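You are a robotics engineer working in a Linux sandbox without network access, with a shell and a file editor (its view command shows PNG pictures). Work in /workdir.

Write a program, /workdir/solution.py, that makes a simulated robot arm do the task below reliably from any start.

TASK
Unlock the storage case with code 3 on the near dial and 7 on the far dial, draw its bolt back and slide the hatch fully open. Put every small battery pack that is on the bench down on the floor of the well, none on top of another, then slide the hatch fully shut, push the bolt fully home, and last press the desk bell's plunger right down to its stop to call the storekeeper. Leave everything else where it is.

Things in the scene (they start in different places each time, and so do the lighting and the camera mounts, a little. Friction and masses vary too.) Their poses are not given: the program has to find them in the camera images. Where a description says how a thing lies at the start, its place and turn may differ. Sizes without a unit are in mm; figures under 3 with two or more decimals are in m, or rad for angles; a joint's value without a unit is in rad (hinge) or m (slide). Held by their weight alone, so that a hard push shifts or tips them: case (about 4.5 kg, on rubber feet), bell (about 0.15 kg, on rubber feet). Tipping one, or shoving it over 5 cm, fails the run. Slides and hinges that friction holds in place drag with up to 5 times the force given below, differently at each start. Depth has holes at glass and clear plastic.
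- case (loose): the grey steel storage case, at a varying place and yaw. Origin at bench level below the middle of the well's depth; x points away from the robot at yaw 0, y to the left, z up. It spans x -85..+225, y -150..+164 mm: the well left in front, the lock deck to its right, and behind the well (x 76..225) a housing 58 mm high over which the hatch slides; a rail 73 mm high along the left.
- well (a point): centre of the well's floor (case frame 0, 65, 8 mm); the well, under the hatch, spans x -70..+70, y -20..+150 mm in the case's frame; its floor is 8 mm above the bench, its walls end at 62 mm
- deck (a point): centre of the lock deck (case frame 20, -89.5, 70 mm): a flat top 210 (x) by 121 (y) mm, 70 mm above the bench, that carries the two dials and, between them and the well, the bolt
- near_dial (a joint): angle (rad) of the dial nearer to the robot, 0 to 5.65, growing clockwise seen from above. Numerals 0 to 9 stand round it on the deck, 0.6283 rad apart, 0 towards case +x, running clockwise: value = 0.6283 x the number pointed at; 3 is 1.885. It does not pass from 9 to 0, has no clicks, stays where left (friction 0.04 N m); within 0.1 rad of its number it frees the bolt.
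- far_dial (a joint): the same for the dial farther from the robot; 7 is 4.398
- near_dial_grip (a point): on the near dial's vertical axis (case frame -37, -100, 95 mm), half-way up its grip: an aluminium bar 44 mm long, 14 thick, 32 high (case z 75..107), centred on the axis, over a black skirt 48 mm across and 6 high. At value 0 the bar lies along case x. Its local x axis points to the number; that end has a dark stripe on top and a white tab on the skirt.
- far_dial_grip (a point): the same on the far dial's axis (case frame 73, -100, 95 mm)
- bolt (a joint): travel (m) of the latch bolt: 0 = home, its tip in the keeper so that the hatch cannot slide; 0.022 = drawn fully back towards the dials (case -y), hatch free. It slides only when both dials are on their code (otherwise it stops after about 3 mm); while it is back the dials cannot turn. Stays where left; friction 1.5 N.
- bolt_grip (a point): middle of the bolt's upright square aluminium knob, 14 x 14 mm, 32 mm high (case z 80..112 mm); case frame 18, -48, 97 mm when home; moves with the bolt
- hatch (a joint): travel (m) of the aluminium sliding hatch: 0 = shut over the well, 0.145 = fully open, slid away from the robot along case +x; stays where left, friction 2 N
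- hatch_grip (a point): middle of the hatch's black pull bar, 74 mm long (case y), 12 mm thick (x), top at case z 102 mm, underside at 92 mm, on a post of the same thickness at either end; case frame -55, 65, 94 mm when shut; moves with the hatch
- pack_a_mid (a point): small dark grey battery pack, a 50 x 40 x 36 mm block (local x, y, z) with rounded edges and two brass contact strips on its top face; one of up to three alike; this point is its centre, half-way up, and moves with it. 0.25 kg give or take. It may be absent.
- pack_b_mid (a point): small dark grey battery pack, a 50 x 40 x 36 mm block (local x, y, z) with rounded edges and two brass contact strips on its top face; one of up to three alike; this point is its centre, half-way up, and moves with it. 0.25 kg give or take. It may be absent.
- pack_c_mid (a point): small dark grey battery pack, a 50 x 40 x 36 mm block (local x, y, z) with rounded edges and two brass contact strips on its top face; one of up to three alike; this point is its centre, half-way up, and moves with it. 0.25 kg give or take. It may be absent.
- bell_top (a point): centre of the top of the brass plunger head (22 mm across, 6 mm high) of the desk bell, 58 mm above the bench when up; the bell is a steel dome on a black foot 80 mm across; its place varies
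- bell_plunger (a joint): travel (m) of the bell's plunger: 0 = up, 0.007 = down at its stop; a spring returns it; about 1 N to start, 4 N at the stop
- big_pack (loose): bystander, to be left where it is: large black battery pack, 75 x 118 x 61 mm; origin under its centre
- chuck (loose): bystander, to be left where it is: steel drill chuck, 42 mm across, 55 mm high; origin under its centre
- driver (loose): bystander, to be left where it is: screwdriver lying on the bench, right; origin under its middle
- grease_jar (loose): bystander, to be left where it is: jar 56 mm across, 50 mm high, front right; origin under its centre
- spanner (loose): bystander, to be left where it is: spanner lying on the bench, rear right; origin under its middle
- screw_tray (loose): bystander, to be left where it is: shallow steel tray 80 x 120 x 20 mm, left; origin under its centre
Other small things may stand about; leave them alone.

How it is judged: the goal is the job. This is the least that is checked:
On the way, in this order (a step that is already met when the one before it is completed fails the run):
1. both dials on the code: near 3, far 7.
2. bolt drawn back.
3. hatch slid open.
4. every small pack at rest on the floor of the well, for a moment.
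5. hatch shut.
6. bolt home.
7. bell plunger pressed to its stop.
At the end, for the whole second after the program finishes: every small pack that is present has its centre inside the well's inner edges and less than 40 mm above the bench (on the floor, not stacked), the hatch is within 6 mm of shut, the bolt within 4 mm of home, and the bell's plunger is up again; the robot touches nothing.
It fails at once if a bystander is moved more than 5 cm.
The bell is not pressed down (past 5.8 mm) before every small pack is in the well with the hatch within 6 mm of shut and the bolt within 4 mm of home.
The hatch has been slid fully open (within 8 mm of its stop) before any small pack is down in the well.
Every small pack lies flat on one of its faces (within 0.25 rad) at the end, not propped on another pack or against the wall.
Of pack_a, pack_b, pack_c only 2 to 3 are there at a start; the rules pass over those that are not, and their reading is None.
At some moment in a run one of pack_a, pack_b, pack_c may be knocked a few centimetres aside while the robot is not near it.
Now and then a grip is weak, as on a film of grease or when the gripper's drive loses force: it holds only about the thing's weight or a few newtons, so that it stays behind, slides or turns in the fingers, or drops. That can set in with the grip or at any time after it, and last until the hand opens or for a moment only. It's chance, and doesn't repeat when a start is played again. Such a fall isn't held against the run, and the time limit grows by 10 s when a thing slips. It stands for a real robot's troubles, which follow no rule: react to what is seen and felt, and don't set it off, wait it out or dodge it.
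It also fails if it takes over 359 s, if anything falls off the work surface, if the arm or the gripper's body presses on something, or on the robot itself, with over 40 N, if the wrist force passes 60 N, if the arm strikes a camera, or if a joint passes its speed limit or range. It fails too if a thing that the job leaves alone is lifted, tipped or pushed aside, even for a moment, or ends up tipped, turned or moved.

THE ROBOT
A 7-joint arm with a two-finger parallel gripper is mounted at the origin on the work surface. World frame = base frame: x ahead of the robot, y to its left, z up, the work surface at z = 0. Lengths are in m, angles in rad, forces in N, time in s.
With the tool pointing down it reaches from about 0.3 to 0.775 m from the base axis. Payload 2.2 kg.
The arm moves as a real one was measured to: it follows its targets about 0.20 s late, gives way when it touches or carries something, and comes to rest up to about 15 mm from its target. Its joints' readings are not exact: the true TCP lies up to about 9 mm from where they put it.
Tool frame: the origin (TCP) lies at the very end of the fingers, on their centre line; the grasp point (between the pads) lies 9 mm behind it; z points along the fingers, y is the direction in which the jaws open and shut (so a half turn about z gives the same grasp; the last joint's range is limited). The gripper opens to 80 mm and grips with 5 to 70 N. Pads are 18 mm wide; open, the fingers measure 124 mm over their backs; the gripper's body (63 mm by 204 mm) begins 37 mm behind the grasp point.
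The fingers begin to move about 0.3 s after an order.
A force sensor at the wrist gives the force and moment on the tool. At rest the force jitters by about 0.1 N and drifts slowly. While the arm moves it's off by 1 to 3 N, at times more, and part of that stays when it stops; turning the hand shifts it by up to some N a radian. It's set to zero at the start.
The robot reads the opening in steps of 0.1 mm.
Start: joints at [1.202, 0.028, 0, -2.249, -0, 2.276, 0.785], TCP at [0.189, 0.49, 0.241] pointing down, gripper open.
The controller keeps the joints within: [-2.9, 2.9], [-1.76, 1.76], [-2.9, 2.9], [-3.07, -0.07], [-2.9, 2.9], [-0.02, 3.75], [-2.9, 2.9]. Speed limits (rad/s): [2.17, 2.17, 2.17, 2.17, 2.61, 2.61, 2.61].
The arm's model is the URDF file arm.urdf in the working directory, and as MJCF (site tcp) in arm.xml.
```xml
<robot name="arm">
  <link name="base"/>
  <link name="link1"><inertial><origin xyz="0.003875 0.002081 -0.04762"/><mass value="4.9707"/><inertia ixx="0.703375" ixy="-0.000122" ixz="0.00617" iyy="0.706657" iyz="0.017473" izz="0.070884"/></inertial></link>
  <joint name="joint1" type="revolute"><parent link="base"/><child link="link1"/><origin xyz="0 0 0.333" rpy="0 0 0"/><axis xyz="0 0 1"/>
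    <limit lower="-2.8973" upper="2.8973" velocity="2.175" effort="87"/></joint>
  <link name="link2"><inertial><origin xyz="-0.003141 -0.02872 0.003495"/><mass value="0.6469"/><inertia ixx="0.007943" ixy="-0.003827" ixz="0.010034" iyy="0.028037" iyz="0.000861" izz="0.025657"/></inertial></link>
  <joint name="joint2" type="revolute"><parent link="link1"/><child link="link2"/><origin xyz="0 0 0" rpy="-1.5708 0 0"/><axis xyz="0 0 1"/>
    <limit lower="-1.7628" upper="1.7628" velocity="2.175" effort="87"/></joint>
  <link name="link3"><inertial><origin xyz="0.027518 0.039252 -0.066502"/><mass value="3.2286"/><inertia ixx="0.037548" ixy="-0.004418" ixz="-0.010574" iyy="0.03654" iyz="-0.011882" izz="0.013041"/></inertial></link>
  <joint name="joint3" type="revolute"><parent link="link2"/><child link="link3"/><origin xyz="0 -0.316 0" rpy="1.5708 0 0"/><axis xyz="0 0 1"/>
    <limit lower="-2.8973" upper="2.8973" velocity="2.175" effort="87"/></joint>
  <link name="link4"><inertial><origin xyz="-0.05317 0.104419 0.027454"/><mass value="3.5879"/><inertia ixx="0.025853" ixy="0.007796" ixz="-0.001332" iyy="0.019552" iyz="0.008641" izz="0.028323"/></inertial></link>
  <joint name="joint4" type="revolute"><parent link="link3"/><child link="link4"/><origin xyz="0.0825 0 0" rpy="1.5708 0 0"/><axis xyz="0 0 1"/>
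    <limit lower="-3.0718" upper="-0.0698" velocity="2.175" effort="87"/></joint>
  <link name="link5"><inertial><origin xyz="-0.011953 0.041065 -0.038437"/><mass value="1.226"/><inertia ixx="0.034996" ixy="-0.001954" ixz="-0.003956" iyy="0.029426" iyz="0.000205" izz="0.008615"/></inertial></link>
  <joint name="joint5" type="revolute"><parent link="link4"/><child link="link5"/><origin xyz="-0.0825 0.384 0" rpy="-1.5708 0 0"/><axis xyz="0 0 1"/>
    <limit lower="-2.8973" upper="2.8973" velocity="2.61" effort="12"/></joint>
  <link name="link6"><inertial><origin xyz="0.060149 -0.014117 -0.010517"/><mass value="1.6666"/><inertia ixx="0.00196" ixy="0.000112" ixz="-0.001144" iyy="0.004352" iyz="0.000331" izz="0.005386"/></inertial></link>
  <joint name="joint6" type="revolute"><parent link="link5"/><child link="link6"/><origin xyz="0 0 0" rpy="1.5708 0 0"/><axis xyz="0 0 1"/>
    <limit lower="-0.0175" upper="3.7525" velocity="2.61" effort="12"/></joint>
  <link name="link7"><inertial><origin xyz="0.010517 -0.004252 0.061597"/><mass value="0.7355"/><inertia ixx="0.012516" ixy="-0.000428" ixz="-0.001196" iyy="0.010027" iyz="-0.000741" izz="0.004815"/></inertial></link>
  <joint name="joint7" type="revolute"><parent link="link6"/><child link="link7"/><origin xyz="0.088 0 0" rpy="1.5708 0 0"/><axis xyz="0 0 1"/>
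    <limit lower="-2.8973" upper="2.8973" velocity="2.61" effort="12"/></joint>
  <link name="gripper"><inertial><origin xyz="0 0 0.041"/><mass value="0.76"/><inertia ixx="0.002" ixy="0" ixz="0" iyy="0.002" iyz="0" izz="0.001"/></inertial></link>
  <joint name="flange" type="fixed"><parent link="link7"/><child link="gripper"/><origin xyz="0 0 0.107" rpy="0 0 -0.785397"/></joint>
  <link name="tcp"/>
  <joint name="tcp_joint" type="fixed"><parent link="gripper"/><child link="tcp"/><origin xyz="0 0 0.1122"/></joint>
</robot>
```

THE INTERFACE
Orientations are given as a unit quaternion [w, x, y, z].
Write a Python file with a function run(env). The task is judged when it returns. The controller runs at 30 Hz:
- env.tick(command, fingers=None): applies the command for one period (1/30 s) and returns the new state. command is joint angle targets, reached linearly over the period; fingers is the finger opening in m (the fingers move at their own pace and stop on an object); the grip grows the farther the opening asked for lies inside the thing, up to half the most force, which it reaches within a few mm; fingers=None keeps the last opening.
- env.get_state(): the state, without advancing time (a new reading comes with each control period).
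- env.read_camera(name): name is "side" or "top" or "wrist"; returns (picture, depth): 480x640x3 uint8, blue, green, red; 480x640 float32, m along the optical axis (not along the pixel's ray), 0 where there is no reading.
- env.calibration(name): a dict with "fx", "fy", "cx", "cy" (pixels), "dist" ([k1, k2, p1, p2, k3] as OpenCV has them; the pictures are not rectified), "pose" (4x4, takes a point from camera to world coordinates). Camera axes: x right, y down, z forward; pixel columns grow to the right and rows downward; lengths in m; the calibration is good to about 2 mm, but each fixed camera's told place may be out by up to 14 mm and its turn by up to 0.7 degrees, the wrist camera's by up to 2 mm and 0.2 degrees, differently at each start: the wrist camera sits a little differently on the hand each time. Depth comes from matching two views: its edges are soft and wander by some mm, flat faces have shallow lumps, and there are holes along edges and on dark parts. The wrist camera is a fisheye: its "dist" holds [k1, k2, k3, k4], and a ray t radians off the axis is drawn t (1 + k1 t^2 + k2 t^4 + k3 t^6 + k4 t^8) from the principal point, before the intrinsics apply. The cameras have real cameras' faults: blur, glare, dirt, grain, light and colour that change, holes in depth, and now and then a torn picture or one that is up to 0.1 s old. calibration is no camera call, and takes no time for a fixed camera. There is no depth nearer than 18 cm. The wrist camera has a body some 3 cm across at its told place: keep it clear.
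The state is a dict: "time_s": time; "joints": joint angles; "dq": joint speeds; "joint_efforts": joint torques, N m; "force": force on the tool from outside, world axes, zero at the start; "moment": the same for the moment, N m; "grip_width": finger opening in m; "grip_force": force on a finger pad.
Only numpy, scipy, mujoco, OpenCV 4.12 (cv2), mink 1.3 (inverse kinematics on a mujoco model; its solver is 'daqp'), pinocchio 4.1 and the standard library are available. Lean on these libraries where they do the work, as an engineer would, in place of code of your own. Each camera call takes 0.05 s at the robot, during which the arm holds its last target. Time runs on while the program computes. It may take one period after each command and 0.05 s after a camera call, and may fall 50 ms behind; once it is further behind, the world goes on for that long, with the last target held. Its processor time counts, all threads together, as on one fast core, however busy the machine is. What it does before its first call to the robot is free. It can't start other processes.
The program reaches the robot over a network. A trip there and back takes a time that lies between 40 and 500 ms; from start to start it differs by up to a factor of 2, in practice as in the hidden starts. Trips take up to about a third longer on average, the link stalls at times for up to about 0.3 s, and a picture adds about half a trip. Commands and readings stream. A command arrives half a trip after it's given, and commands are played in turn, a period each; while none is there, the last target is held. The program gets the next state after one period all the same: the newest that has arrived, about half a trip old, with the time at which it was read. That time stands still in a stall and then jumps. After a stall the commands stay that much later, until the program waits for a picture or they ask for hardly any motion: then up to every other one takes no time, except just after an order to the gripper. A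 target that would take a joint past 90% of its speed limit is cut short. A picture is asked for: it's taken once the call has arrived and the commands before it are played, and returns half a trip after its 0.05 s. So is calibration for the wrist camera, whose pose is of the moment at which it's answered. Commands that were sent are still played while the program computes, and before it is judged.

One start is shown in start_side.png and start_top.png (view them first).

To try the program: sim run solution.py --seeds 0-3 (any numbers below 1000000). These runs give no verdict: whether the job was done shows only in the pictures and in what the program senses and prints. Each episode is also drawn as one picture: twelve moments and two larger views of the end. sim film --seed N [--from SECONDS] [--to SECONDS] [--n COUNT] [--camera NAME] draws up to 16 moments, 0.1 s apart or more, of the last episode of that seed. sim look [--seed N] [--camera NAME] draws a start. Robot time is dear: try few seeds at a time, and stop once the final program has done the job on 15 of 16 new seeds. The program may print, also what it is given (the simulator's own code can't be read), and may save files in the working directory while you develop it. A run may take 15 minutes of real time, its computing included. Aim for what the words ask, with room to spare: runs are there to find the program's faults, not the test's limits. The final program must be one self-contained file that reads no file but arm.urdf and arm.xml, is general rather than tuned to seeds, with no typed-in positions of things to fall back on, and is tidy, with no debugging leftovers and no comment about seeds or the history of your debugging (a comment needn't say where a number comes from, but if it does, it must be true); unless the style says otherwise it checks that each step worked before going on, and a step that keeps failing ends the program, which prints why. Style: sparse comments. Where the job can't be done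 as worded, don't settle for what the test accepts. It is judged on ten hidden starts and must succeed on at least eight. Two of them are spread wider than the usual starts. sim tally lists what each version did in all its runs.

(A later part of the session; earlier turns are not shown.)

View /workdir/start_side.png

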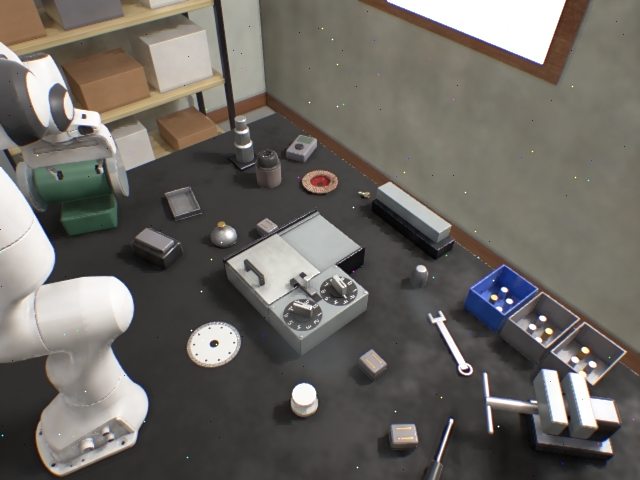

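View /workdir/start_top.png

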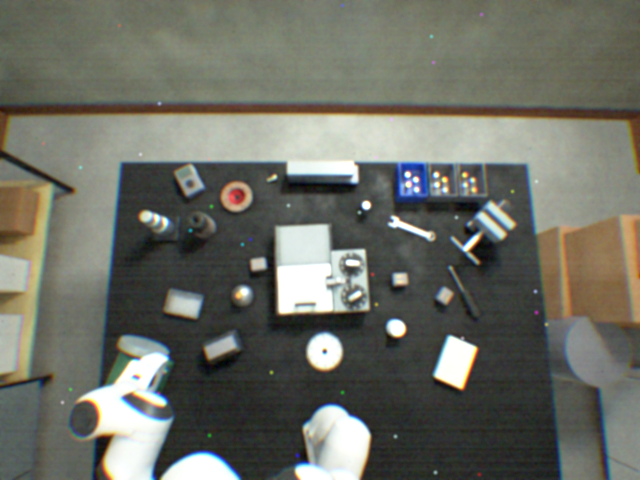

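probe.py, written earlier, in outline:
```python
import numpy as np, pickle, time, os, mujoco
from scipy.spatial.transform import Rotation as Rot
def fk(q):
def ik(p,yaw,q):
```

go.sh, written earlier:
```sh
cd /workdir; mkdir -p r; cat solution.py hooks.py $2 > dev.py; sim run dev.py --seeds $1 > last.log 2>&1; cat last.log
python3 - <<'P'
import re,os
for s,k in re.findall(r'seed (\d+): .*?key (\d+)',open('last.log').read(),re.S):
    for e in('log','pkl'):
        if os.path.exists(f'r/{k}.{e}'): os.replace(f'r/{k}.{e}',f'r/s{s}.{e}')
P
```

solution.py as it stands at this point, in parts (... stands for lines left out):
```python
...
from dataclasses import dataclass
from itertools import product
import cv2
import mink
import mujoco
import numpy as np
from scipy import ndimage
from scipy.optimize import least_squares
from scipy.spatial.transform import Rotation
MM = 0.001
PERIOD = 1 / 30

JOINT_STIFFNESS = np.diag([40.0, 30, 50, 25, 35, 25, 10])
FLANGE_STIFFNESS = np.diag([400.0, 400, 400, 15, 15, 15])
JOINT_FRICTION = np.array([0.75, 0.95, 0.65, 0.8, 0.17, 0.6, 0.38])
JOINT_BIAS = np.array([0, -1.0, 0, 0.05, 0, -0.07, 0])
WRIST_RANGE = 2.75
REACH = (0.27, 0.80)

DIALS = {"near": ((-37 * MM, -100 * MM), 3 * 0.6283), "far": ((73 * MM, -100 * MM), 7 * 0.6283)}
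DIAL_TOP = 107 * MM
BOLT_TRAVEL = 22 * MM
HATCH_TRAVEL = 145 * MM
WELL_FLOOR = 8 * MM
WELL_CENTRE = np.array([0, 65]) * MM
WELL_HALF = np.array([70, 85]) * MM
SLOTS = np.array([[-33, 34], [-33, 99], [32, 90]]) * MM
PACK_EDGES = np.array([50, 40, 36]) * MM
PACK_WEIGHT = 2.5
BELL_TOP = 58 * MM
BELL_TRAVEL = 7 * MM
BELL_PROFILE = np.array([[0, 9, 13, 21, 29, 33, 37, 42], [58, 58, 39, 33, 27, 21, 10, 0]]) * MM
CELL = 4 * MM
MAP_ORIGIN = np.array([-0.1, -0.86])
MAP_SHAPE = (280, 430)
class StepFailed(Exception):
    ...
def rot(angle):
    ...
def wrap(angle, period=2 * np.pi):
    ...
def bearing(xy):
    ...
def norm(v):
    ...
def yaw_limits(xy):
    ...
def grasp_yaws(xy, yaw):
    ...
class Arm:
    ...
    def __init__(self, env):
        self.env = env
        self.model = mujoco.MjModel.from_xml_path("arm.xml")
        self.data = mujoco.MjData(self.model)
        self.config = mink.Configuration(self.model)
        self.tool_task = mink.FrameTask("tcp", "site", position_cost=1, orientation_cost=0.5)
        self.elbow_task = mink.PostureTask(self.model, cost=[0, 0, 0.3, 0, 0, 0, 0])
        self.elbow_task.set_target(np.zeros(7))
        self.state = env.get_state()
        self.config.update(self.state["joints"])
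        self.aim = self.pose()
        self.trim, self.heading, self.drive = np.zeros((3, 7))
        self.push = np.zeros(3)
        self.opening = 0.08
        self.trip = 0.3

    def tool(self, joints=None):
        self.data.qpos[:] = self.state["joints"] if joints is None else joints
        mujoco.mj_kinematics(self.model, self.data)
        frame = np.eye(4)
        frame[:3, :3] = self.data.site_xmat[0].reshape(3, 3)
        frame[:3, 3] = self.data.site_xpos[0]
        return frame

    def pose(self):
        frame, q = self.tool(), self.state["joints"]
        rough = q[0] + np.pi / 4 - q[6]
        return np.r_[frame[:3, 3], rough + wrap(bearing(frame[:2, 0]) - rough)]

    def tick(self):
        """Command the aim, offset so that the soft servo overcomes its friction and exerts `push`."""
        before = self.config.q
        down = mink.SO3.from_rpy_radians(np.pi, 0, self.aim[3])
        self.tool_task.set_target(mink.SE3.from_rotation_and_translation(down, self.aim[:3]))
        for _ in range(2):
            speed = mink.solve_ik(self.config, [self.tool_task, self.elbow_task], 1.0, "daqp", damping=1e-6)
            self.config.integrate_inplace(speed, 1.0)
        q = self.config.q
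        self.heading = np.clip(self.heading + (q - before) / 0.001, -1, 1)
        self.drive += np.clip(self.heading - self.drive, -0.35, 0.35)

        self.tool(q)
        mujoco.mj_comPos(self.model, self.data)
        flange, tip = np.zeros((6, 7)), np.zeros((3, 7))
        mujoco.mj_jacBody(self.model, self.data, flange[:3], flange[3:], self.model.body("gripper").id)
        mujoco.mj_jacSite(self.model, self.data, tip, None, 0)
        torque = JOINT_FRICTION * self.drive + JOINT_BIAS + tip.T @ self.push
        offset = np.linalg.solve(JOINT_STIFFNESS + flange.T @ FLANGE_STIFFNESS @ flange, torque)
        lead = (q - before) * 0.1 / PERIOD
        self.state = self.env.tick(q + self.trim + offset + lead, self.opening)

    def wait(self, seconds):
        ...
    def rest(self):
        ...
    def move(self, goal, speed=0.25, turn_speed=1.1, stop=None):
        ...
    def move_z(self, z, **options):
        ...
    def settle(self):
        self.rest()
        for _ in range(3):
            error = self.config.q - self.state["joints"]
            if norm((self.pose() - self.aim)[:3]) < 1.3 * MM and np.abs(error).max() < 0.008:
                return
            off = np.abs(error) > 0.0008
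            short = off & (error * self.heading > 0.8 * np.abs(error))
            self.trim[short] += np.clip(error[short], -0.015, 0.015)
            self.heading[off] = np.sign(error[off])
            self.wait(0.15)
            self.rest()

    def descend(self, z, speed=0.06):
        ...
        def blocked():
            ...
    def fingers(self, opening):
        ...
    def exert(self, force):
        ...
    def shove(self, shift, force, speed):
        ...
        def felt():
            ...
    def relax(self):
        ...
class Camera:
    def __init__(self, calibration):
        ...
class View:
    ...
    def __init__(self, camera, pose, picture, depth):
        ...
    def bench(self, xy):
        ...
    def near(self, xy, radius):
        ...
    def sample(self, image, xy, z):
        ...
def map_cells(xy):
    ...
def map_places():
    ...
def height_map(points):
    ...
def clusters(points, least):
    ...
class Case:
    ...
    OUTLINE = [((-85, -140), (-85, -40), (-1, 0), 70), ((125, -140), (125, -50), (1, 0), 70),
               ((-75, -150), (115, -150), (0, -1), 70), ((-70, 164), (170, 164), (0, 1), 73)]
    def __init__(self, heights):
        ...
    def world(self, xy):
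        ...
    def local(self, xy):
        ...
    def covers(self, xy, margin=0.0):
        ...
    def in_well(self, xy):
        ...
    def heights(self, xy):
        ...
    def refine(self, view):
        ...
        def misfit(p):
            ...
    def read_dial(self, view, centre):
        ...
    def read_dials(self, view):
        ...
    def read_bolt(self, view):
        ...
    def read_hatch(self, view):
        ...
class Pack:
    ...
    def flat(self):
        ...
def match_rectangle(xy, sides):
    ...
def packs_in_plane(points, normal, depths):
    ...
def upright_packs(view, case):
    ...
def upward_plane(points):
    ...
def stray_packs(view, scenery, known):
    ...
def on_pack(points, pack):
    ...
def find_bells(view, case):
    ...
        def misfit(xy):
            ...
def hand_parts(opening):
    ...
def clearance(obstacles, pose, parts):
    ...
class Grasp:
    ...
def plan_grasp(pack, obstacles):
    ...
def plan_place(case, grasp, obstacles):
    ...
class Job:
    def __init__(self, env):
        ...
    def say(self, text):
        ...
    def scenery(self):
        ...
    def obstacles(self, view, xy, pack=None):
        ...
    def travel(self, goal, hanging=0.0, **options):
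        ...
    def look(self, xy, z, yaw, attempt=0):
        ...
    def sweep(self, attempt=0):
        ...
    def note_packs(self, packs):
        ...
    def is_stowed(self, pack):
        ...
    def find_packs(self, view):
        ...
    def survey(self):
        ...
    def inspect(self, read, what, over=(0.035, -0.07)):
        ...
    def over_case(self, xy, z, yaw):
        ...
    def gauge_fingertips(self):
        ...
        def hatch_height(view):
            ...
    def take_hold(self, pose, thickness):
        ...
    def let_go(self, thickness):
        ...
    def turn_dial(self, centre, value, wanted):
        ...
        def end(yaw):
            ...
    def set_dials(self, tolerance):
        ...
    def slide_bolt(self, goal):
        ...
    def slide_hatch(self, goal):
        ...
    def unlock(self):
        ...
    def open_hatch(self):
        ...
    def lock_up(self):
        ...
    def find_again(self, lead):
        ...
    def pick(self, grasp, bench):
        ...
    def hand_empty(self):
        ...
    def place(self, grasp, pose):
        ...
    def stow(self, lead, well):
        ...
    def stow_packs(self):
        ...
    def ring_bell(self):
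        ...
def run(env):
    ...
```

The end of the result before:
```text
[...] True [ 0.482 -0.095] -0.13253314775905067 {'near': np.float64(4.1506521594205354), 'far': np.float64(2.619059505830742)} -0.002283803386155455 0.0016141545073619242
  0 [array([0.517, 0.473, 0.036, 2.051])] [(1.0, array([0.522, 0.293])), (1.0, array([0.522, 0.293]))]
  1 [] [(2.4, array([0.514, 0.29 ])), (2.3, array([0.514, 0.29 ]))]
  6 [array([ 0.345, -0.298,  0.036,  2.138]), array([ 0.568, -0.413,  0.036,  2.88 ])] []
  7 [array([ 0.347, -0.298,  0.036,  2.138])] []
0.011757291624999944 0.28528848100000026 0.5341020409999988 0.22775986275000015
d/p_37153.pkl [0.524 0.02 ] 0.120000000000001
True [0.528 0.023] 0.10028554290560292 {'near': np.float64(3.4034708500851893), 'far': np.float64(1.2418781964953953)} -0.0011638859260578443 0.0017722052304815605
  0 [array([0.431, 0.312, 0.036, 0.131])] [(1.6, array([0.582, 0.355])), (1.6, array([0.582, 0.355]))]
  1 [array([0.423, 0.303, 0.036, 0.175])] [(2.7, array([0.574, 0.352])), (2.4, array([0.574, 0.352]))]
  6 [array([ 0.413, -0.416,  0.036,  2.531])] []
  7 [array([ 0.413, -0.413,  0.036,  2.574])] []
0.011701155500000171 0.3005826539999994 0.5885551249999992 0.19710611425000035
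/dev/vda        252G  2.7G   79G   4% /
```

```bash
cd /workdir; cat > ba.py <<'E'
from solution import *
import pickle,glob,time
from probe import fk
np.set_printoptions(precision=1,suppress=True,linewidth=170)
sift=cv2.SIFT_create(contrastThreshold=.02); D=[]
for f in sorted(glob.glob('d/p_*')):
    o=pickle.load(open(f,'rb')); cam=Camera(o['w'][0][2])
    V=[View(cam,v[2]['pose'],v[0],v[1]) for v in o['w']]; Q=[v[3]['joints'] for v in o['w']]; X=np.linalg.inv(fk(Q[0]))@V[0].pose
    F=[];PL=[]
    for v,w in zip(V,o['w']):
        kp,ds=sift.detectAndCompute(w[0],None); uv=np.array([k.pt for k in kp])-.25; i,j=np.rint(uv).astype(int).T[::-1]
        d=cv2.medianBlur(w[1],3); sp=cv2.dilate(d,np.ones((7,7)))-cv2.erode(d,np.ones((7,7)))
        ok=(d[i,j]>0)&(sp[i,j]<.02)&cam.usable[i,j]
        r=cv2.fisheye.undistortPoints(uv[ok][:,None],cam.matrix,cam.dist)[:,0]; F.append((np.c_[r,np.ones(len(r))]*d[i,j][ok,None],ds[ok]))
        k=abs(np.nan_to_num(v.height,nan=1))<.003; P=cam.rays[k]*w[1][k,None]; PL.append(P[np.random.default_rng(0).choice(len(P),200)])
    M=[]
    tf=lambda T,P:P@T[:3,:3].T+T[:3,3]
    for a in range(8):
        for b in range(a):
            m=np.array([(x.queryIdx,x.trainIdx) for x in cv2.BFMatcher(crossCheck=True).match(F[a][1],F[b][1])]); A,B=F[a][0][m[:,0]],F[b][0][m[:,1]]
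            k=norm(tf(V[a].pose,A)-tf(V[b].pose,B))<.025; M.append((a,b,A[k],B[k]))
    def res(p):
        E=np.eye(4); E[:3,:3]=Rotation.from_rotvec(p[7:10]/1e3).as_matrix()*(1+p[13]/1e3); E[:3,3]=p[10:13]/1e3
        T=[fk(q+p[:7]/1e3)@X@E for q in Q]
        return np.concatenate([(tf(T[a],A)-tf(T[b],B)).ravel()*1e3 for a,b,A,B in M]+[tf(t,P)[:,2]*1e3 for t,P in zip(T,PL)]+[p/np.r_[[15]*7,2,2,2,1,1,1,5]])
    r=least_squares(res,np.zeros(14),loss='soft_l1'); n=sum(len(m[2]) for m in M)*3
    print(n//3,r.x,np.median(abs(res(r.x*0)[:n])).round(2),np.median(abs(r.fun[:n])).round(2),(fk(Q[1]+r.x[:7]/1e3)-fk(Q[1]))[:3,3]*1e3,Rotation.from_matrix(fk(Q[1]+r.x[:7]/1e3)[:3,:3]@fk(Q[1])[:3,:3].T).as_rotvec()*1e3)
E
python3 ba.py
```

```text
199 [ 60.6  -3.    9.9  -9.   11.1   0.7  15.1   0.6   1.7   0.7   0.    0.1   0.1 -10.2] 1.73 1.01 [-4.6 34.1 -2.4] [ 6.7  5.6 48. ]
423 [300.2  -5.2  11.3 -11.7  10.8   1.5  13.2   0.5  -2.3  -0.1  -1.1  -0.6  -0.4  -8.5] 2.02 0.73 [-27.1 144.3  -2.4] [  5.7   6.  291. ]
312 [148.2  -4.7  10.7 -10.7  10.7   1.3  13.   -0.6  -1.1   0.1  -1.2  -0.9  -0.1  -7.5] 1.93 0.77 [-9.9 75.1 -2.3] [  6.1   5.3 138.7]
281 [ -1.2  -2.4  10.1 -11.4  11.4   4.   13.9  -2.1   0.1   0.5  -1.7   0.5   0.4  -7.5] 1.74 0.74 [-3.7  5.2 -3.4] [  7.1   5.2 -12.7]
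394 [ 16.7  -5.    8.7 -16.4  11.7   6.3  16.8   0.7   3.7   1.3  -2.2   0.    0.4  -7.3] 1.56 0.85 [-5.1 13.  -4.1] [7.3 5.3 0.8]
376 [ 19.4  -4.6  11.9 -13.2  10.7   3.7  14.8   0.3  -1.1  -0.   -0.3   0.3   0.5  -5.5] 1.54 0.78 [-4.5 15.6 -3.2] [6.2 5.1 9.4]
```

```bash
cd /workdir; python3 - <<'E'
s=open('solution.py').read()
def R(a,b):
    global s
    assert a in s,a
    s=s.replace(a,b)
R("WRIST_RANGE =","READING_OFFSET = np.array([0, -0.004, 0.0105, -0.012, 0.011, 0.003, 0.0145])  # true minus read joint angle\nWRIST_RANGE =")
R('self.config.update(self.state["joints"])','self.config.update(self.joints())')
R('''    def tool(self, joints=None):
        self.data.qpos[:] = self.state["joints"] if''','''    def joints(self):
        return self.state["joints"] + READING_OFFSET

    def tool(self, joints=None):
        self.data.qpos[:] = self.joints() if''')
R('self.tool(), self.state["joints"]','self.tool(), self.joints()')
R('self.config.q - self.state["joints"]','self.config.q - self.joints()')
R('offset + lead, self','offset + lead - READING_OFFSET, self')
open('solution.py','w').write(s)
E
time bash go.sh 0; cat r/s0.log
```

```text
seed 0: ran (284.75 s, 3.03 s of it while the program computed)
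  peaks (forces smoothed over 0.04 s; joint_speed as a share of its limit): {'wrist_N': 20.33, 'joint_speed': 0.63}
  printed:
    key 3630030
      10.8 s  found the case, the bell and 3 packs
      23.3 s  dials read near 6.63, far 4.17
      51.0 s  dials read near 2.99, far 6.97
      65.5 s  bolt at 22.0 mm
      81.5 s  hatch at 143.2 mm
      83.3 s  0 of 3 packs in the well
     108.3 s  1 of 3 packs in the well
     132.5 s  2 of 3 packs in the well
     162.7 s  3 of 3 packs in the well
     179.0 s  hatch at 1.8 mm
     190.4 s  bolt at 15.1 mm
     203.6 s  bolt at 13.9 mm
     215.4 s  hatch at 1.2 mm
     229.8 s  bolt at 9.2 mm
     244.2 s  bolt at 6.0 mm
     256.1 s  hatch at 1.4 mm
     268.1 s  bolt at 6.1 mm
     283.0 s  bolt at 3.2 mm
     283.0 s  giving up: the bolt will not go home
seed 0 drawn, picture: /workdir/pics/film_45_0.png
1 run
   0.2 trip 0.25
   0.2 view 0
   3.3 view 1
   5.8 view 2
   8.2 view 3
  10.8 view 4
  10.8 packs [[516, 470, 36, 2007, 36, 0]] []
  10.8 bells [(1.5, array([519.2, 288.3])), (1.6, array([519.3, 288.2]))]
  10.8 packs [[509, 465, 36, 2138, 36, 0]] []
  10.8 bells [(2.0, array([516.3, 289.7])), (1.8, array([516.3, 289.8]))]
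  10.8 packs [[353, -295, 36, 2138, 36, 0], [577, -410, 36, 2923, 36, 0]] []
  10.8 bells []
  10.8 packs [[349, -298, 36, 2094, 36, 0], [572, -415, 36, 2923, 36, 0]] []
  10.8 bells []
  10.8 ## found the case, the bell and 3 packs
  14.7 view 5
  14.7 case True [ 479.3  -95.8 -130.7    2.1]
  19.8 shove 14.0 got 11.9 F 3.9 [-0.1  1.1 -0.5  5.5] [ 0.   0.  -4.1]
  20.3 tip -2.5066797380400714
  23.3 view 6
  23.3 case True [ 478.6  -95.9 -130.6    2.2]
  23.3 ## dials read near 6.63, far 4.17
  27.3 settle [ 0.  -1.1  0.2  1.5]
  28.8 descend True [ 0.4 -1.5 -0.7  0.9] [  2.9 -13.9   0.2]
  29.9 fingers 0.0 -> 13.9 34.9N [ 0.8 -1.4 -0.6 -0. ] [  3.6 -13.1  -0.5]
  36.0 fingers 38.0 -> 38.0 0.0N [-0.3  0.8  0.  -4.6] [ 0.6 -0.   0.3]
  40.1 settle [-0.6  0.3 -0.2  1.1]
  41.6 descend True [-0.6  0.5 -0.5  1.7] [ 5.2 -3.1  0.2]
  42.8 fingers 0.0 -> 13.9 34.8N [-2.8  8.2 -1.1  5.7] [1.1 1.5 1.8]
  48.1 fingers 38.0 -> 38.0 0.0N [-0.5  0.3 -0.   2.8] [  1.5 -14.9   0.1]
  51.0 view 7
  51.0 case True [ 479.   -96.1 -133.9    2.1]
  51.0 ## dials read near 2.99, far 6.97
  55.2 settle [-0.1  0.1  0.1  1.8]
  56.7 descend True [-0.1  0.2 -0.7  1.8] [ 6.4 -7.   0.3]
  57.8 fingers 0.0 -> 13.7 34.9N [ 1.5  6.5 -0.9 13. ] [ 1.9 -2.2  4.1]
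  61.0 shove 23.0 got 21.1 F 11.0 [ 1.3  8.5 -0.8  7.7] [ -1.6 -11.5   0. ]
  62.9 fingers 38.0 -> 38.0 0.0N [ 0.   0.4 -0.1  1.1] [ 6.4 -6.9  0.3]
  65.5 view 8
  65.5 case True [ 478.1  -95.9 -130.6    2.1]
  65.5 ## bolt at 22.0 mm
  68.4 settle [ 0.9 -0.4  0.3  6.8]
  69.9 descend True [ 1.8 -0.  -1.4  7.8] [-1.7  0.3  0.5]
  71.1 fingers 0.0 -> 11.7 35.0N [ 1.5 -0.1 -1.5  7.6] [-5.9  0.9  4.8]
  76.4 shove 146.0 got 142.0 F 13.4 [-2.7 -1.5 -0.8 -2.5] [14.3 -1.9  0. ]
  78.2 fingers 36.0 -> 36.0 0.0N [-0.5 -0.  -0.3 -0.1] [-2.   0.3  0.2]
  81.5 view 9
  81.5 case True [ 479.4  -95.9 -132.8    2. ]
  81.5 ## hatch at 143.2 mm
  83.3 view 10
  83.3 case True [ 479.5  -95.8 -132.1    1.9]
  83.3 packs [] []
  83.3 ## 0 of 3 packs in the well
  86.5 view 11
  86.5 packs [[521, 477, 36, 2007, 36, 0]] []
  86.5 grasp [ 521.3  476.6   22.5 2007.1] skew 0.00 open,gap,w,shift,hold [64.  25.8 40.   0.  22.5]
  86.5 place [-33.  34.] 0.0
  90.3 settle [ 0.3 -1.  -0.6  2.1]
  92.1 descend True [ 0.4 -0.7 -0.2  2.4] [-5.9 -1.2  0.2]
  92.7 settle [ 0.4 -0.7 -0.2  2.4]
  93.9 fingers 0.0 -> 39.7 35.0N [-0.1 -0.1 -0.2  3.1] [-5.8 -1.1 -0.3]
 101.0 settle [ 0.7 -0.   0.5 -0.3]
 102.8 descend True [ 1.2 -0.6 -0.3 -0.9] [ 6.3 -6.9 -2.1]
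 103.9 descend True [ 0.4 -0.5  2.  -0.9] [ 5.4 -7.   2.5]
 105.5 fingers 49.7 -> 49.8 0.7N [0.8 1.7 1.4 0.4] [ 6.4 -6.   0.8]
 108.3 view 12
 108.3 case True [ 479.8  -95.9 -133.9    1.9]
 108.3 packs [[274, -282, 36, 2138, 36, 0], [464, -68, 44, 3011, 36, 13]] [array([-19.9,  25.4])]
 108.3 ## 1 of 3 packs in the well
 110.9 view 13
 110.9 packs [[265, -284, 36, 2094, 36, 0], [451, -69, 44, 2967, 36, 46]] [array([-32.2,  22.7])]
 110.9 grasp [  264.6  -284.3    22.4 -1047.2] skew 0.00 open,gap,w,shift,hold [64.  10.1 40.   0.  22.5]
 110.9 place [-33.  95.] 0.0
 113.7 settle [ 0.8 -0.1  0.5 -2. ]
 115.4 descend True [ 0.9  0.1 -0.4 -2. ] [  3.6 -13.4   0.4]
 115.9 settle [ 1.   0.1 -0.4 -2. ]
 117.1 fingers 0.0 -> 39.7 34.9N [ 2.2  0.3 -0.2 -1.4] [  4.  -13.3   0.1]
 125.2 settle [0.1 0.3 0.  1.8]
 127.0 descend True [ 0.3  0.2 -0.4  0.8] [ 6.6 -7.1 -2.9]
 128.2 descend True [-0.8  0.2  0.8  0.4] [ 6.2 -6.7 -0.4]
 129.7 fingers 49.7 -> 49.8 0.0N [0.5 0.2 1.4 0.4] [ 6.3 -6.7  0.1]
 132.5 view 14
 132.5 case True [ 480.1  -96.  -136.2    1.9]
 132.5 packs [[452, -6, 44, 3054, 36, 16], [464, -68, 44, 3011, 36, 7]] [array([-39.9,  85.2]), array([-20.,  26.])]
 132.5 ## 2 of 3 packs in the well
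 135.6 view 15
 135.6 packs [[569, -417, 36, 2923, 36, 0]] []
 135.6 grasp [ 561.1 -415.1   22.5 -518.2] skew -0.30 open,gap,w,shift,hold [72.1 10.8 40.   8.  22.5]
 135.6 place [24. 90.] 3.14
 139.3 settle [ 0.7  0.4 -0.4  3.3]
 141.1 descend True [0.4 0.8 1.  3.6] [ 6.2 -9.9  0.3]
 143.1 settle [-0.6  0.   0.5  0.6]
 144.3 fingers 0.0 -> 44.5 30.6N [2.1 3.5 0.2 4.5] [ 7.  -8.4  0.5]
 153.4 settle [0.2 0.1 0.2 1.7]
 155.3 descend True [ 0.3 -0.  -0.   0.8] [-9.1 -8.  -3.4]
 156.6 descend True [-0.8 -0.   2.3  0.6] [-10.2  -7.8   1.3]
 158.1 fingers 54.5 -> 54.5 0.0N [ 0.  -0.   2.7  0.6] [-9.4 -7.8  0.4]
 162.7 view 16
 162.7 case True [ 479.5  -95.8 -131.5    1.9]
 162.7 packs [[452, -6, 44, 3011, 36, 10], [463, -69, 44, 3011, 36, 11], [512, -20, 44, 131, 36, 4]] [array([-39. ,  85.9]), array([-19.6,  24.8]), array([22.2, 79.2])]
 162.7 ## 3 of 3 packs in the well
 165.9 settle [ 1.   0.3 -0.8  1.6]
 167.4 descend True [ 1.6  0.2 -1.4  1.7] [-1.8  0.5  0.3]
 168.6 fingers 0.0 -> 11.7 35.0N [-1.7  0.6 -1.4  2.1] [-4.2  0.9  0.4]
 174.2 shove 144.2 got 146.4 F 15.5 [-3.6  2.7 -2.  -0.9] [-13.    1.7   0. ]
 176.0 fingers 36.0 -> 36.0 0.0N [ 0.6  0.   0.2 -2.1] [-1.9  0.5  0.1]
 179.0 view 17
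 179.0 case True [ 479.3  -96.  -132.5    2. ]
 179.0 ## hatch at 1.8 mm
 182.4 settle [-0.6  0.5 -0.9  1.2]
 183.9 descend True [-1.   0.6 -1.6  1.2] [ 6.5 -6.8  0.2]
 185.0 fingers 0.0 -> 13.7 34.9N [ 0.9  8.  -1.8 13.6] [ 1.3 -0.7  5.5]
 186.4 shove 23.0 got 8.4 F 10.1 [-1.1 -6.5 -1.8  2.3] [0. 0. 0.]
 187.7 fingers 38.0 -> 13.7 34.8N [-0.1 -0.3 -0.   1.6] [ 7.2 -6.7 -0.2]
 190.4 view 18
 190.4 case True [ 478.5  -95.7 -133.7    2.1]
 190.4 ## bolt at 15.1 mm
 194.4 settle [-0.   0.   0.1  1.5]
 195.9 descend True [-0.   0.2 -0.6  1.7] [ 6.3 -6.9  0.3]
 197.0 fingers 0.0 -> 13.7 34.9N [ 1.7  6.9 -0.8 13.3] [ 2.1 -1.4  4. ]
 199.1 shove 16.1 got 2.3 F 10.0 [-0.3 -6.8 -0.8  4.3] [0.2 1.3 0. ]
 200.9 fingers 38.0 -> 38.0 0.0N [0.  0.3 0.  2.7] [ 6.4 -6.8  0.1]
 203.6 view 19
 203.6 case True [ 478.5  -95.9 -129.2    2.1]
 203.6 ## bolt at 13.9 mm
 206.4 settle [ 0.8 -0.3  0.3  6.4]
 207.9 descend True [ 1.7 -0.  -1.4  7.4] [-2.1  0.6  0.2]
 209.1 fingers 0.0 -> 11.7 35.0N [-3.6  0.6 -1.6  8.1] [-5.   1.5  1.3]
 210.6 shove 2.8 got 2.0 F 15.4 [-2.8  0.5 -1.9  8.4] [-11.9   1.5   0. ]
 212.4 fingers 36.0 -> 36.0 0.0N [ 0.6 -0.   0.2  0.4] [-2.   0.5  0.3]
 215.4 view 20
 215.4 case True [ 479.7  -95.8 -135.1    2. ]
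 215.4 ## hatch at 1.2 mm
 218.8 settle [-0.7  0.5 -0.9  1. ]
 220.2 descend True [-1.   0.6 -1.7  1. ] [ 6.6 -6.7  0.1]
 221.5 fingers 0.0 -> 13.7 34.9N [ 0.6  6.7 -1.9 11.7] [ 2.2 -1.7  4.3]
 225.3 shove 14.9 got 6.3 F 9.8 [-0.7 -1.8 -1.9  4. ] [0.5 3.7 0. ]
 227.1 fingers 38.0 -> 38.0 0.0N [ 0.   0.3 -0.1 -0.4] [ 6.4 -6.9  0.3]
 229.8 view 21
 229.8 case True [ 478.2  -95.8 -132.     2.1]
 229.8 ## bolt at 9.2 mm
 233.1 settle [-0.7  0.4 -1.   1.2]
 234.6 descend True [-1.   0.6 -1.7  1.5] [ 6.4 -6.9  0.2]
 235.7 fingers 0.0 -> 13.7 34.9N [ 0.1  5.  -1.9  9.4] [ 1.5 -2.   4.4]
 239.6 shove 10.2 got 6.8 F 9.6 [-0.5  1.8 -1.9  5.6] [0.9 6.5 0. ]
 241.6 fingers 38.0 -> 38.0 0.0N [-0.   0.1 -0.1 -0.4] [ 6.2 -6.8  0.1]
 244.2 view 22
 244.2 case True [ 478.4  -95.8 -132.2    2. ]
 244.2 ## bolt at 6.0 mm
 247.1 settle [ 0.9 -0.5  0.3  7.4]
 248.6 descend True [ 1.7 -0.  -1.4  8.6] [-1.7  0.3  0.4]
 249.8 fingers 0.0 -> 11.7 35.0N [-3.3  0.6 -1.7  9.3] [-4.3  1.4  0.9]
 251.2 shove 2.2 got 1.8 F 15.8 [-3.   0.5 -2.   9.6] [-13.2   1.8   0. ]
 253.1 fingers 36.0 -> 36.0 0.0N [ 0.6 -0.   0.2  1.3] [-2.   0.4  0.1]
 256.1 view 23
 256.1 case True [ 479.3  -95.9 -133.     2. ]
 256.1 ## hatch at 1.4 mm
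 259.6 settle [-0.7  0.5 -0.9  0.9]
 261.0 descend True [-1.   0.5 -1.6  1. ] [ 6.3 -6.9  0.3]
 262.1 fingers 0.0 -> 13.7 34.9N [ 0.6  6.9 -1.9 12.1] [ 1.8 -1.6  4.5]
 263.8 shove 7.0 got 0.8 F 10.1 [-0.4  0.8 -1.8  5. ] [0.7 5.  0. ]
 265.5 fingers 38.0 -> 38.0 0.0N [ 0.   0.7 -0.1 -0.3] [ 6.2 -6.9  0.2]
 268.1 view 24
 268.1 case True [ 478.6  -95.9 -135.2    2.1]
 268.1 ## bolt at 6.1 mm
 272.1 settle [0.  0.2 0.1 1.8]
 273.6 descend True [-0.   0.2 -0.6  1.8] [ 6.4 -7.   0.5]
 274.7 fingers 0.0 -> 13.7 34.9N [ 1.2  4.9 -0.7 10. ] [ 1.6 -1.9  4.5]
 278.5 shove 7.1 got 7.1 F 9.7 [ 1.   4.8 -0.7  8.4] [1.1 8.1 0. ]
 280.4 fingers 38.0 -> 38.0 0.0N [-0.   0.   0.  -0.4] [ 6.2 -6.7  0.2]
 283.0 view 25
 283.0 case True [ 478.5  -96.  -131.6    2.1]
 283.0 ## bolt at 3.2 mm
 283.0 ## giving up: the bolt will not go home

real	5m28.543s
user	0m0.070s
sys	0m0.008s
```

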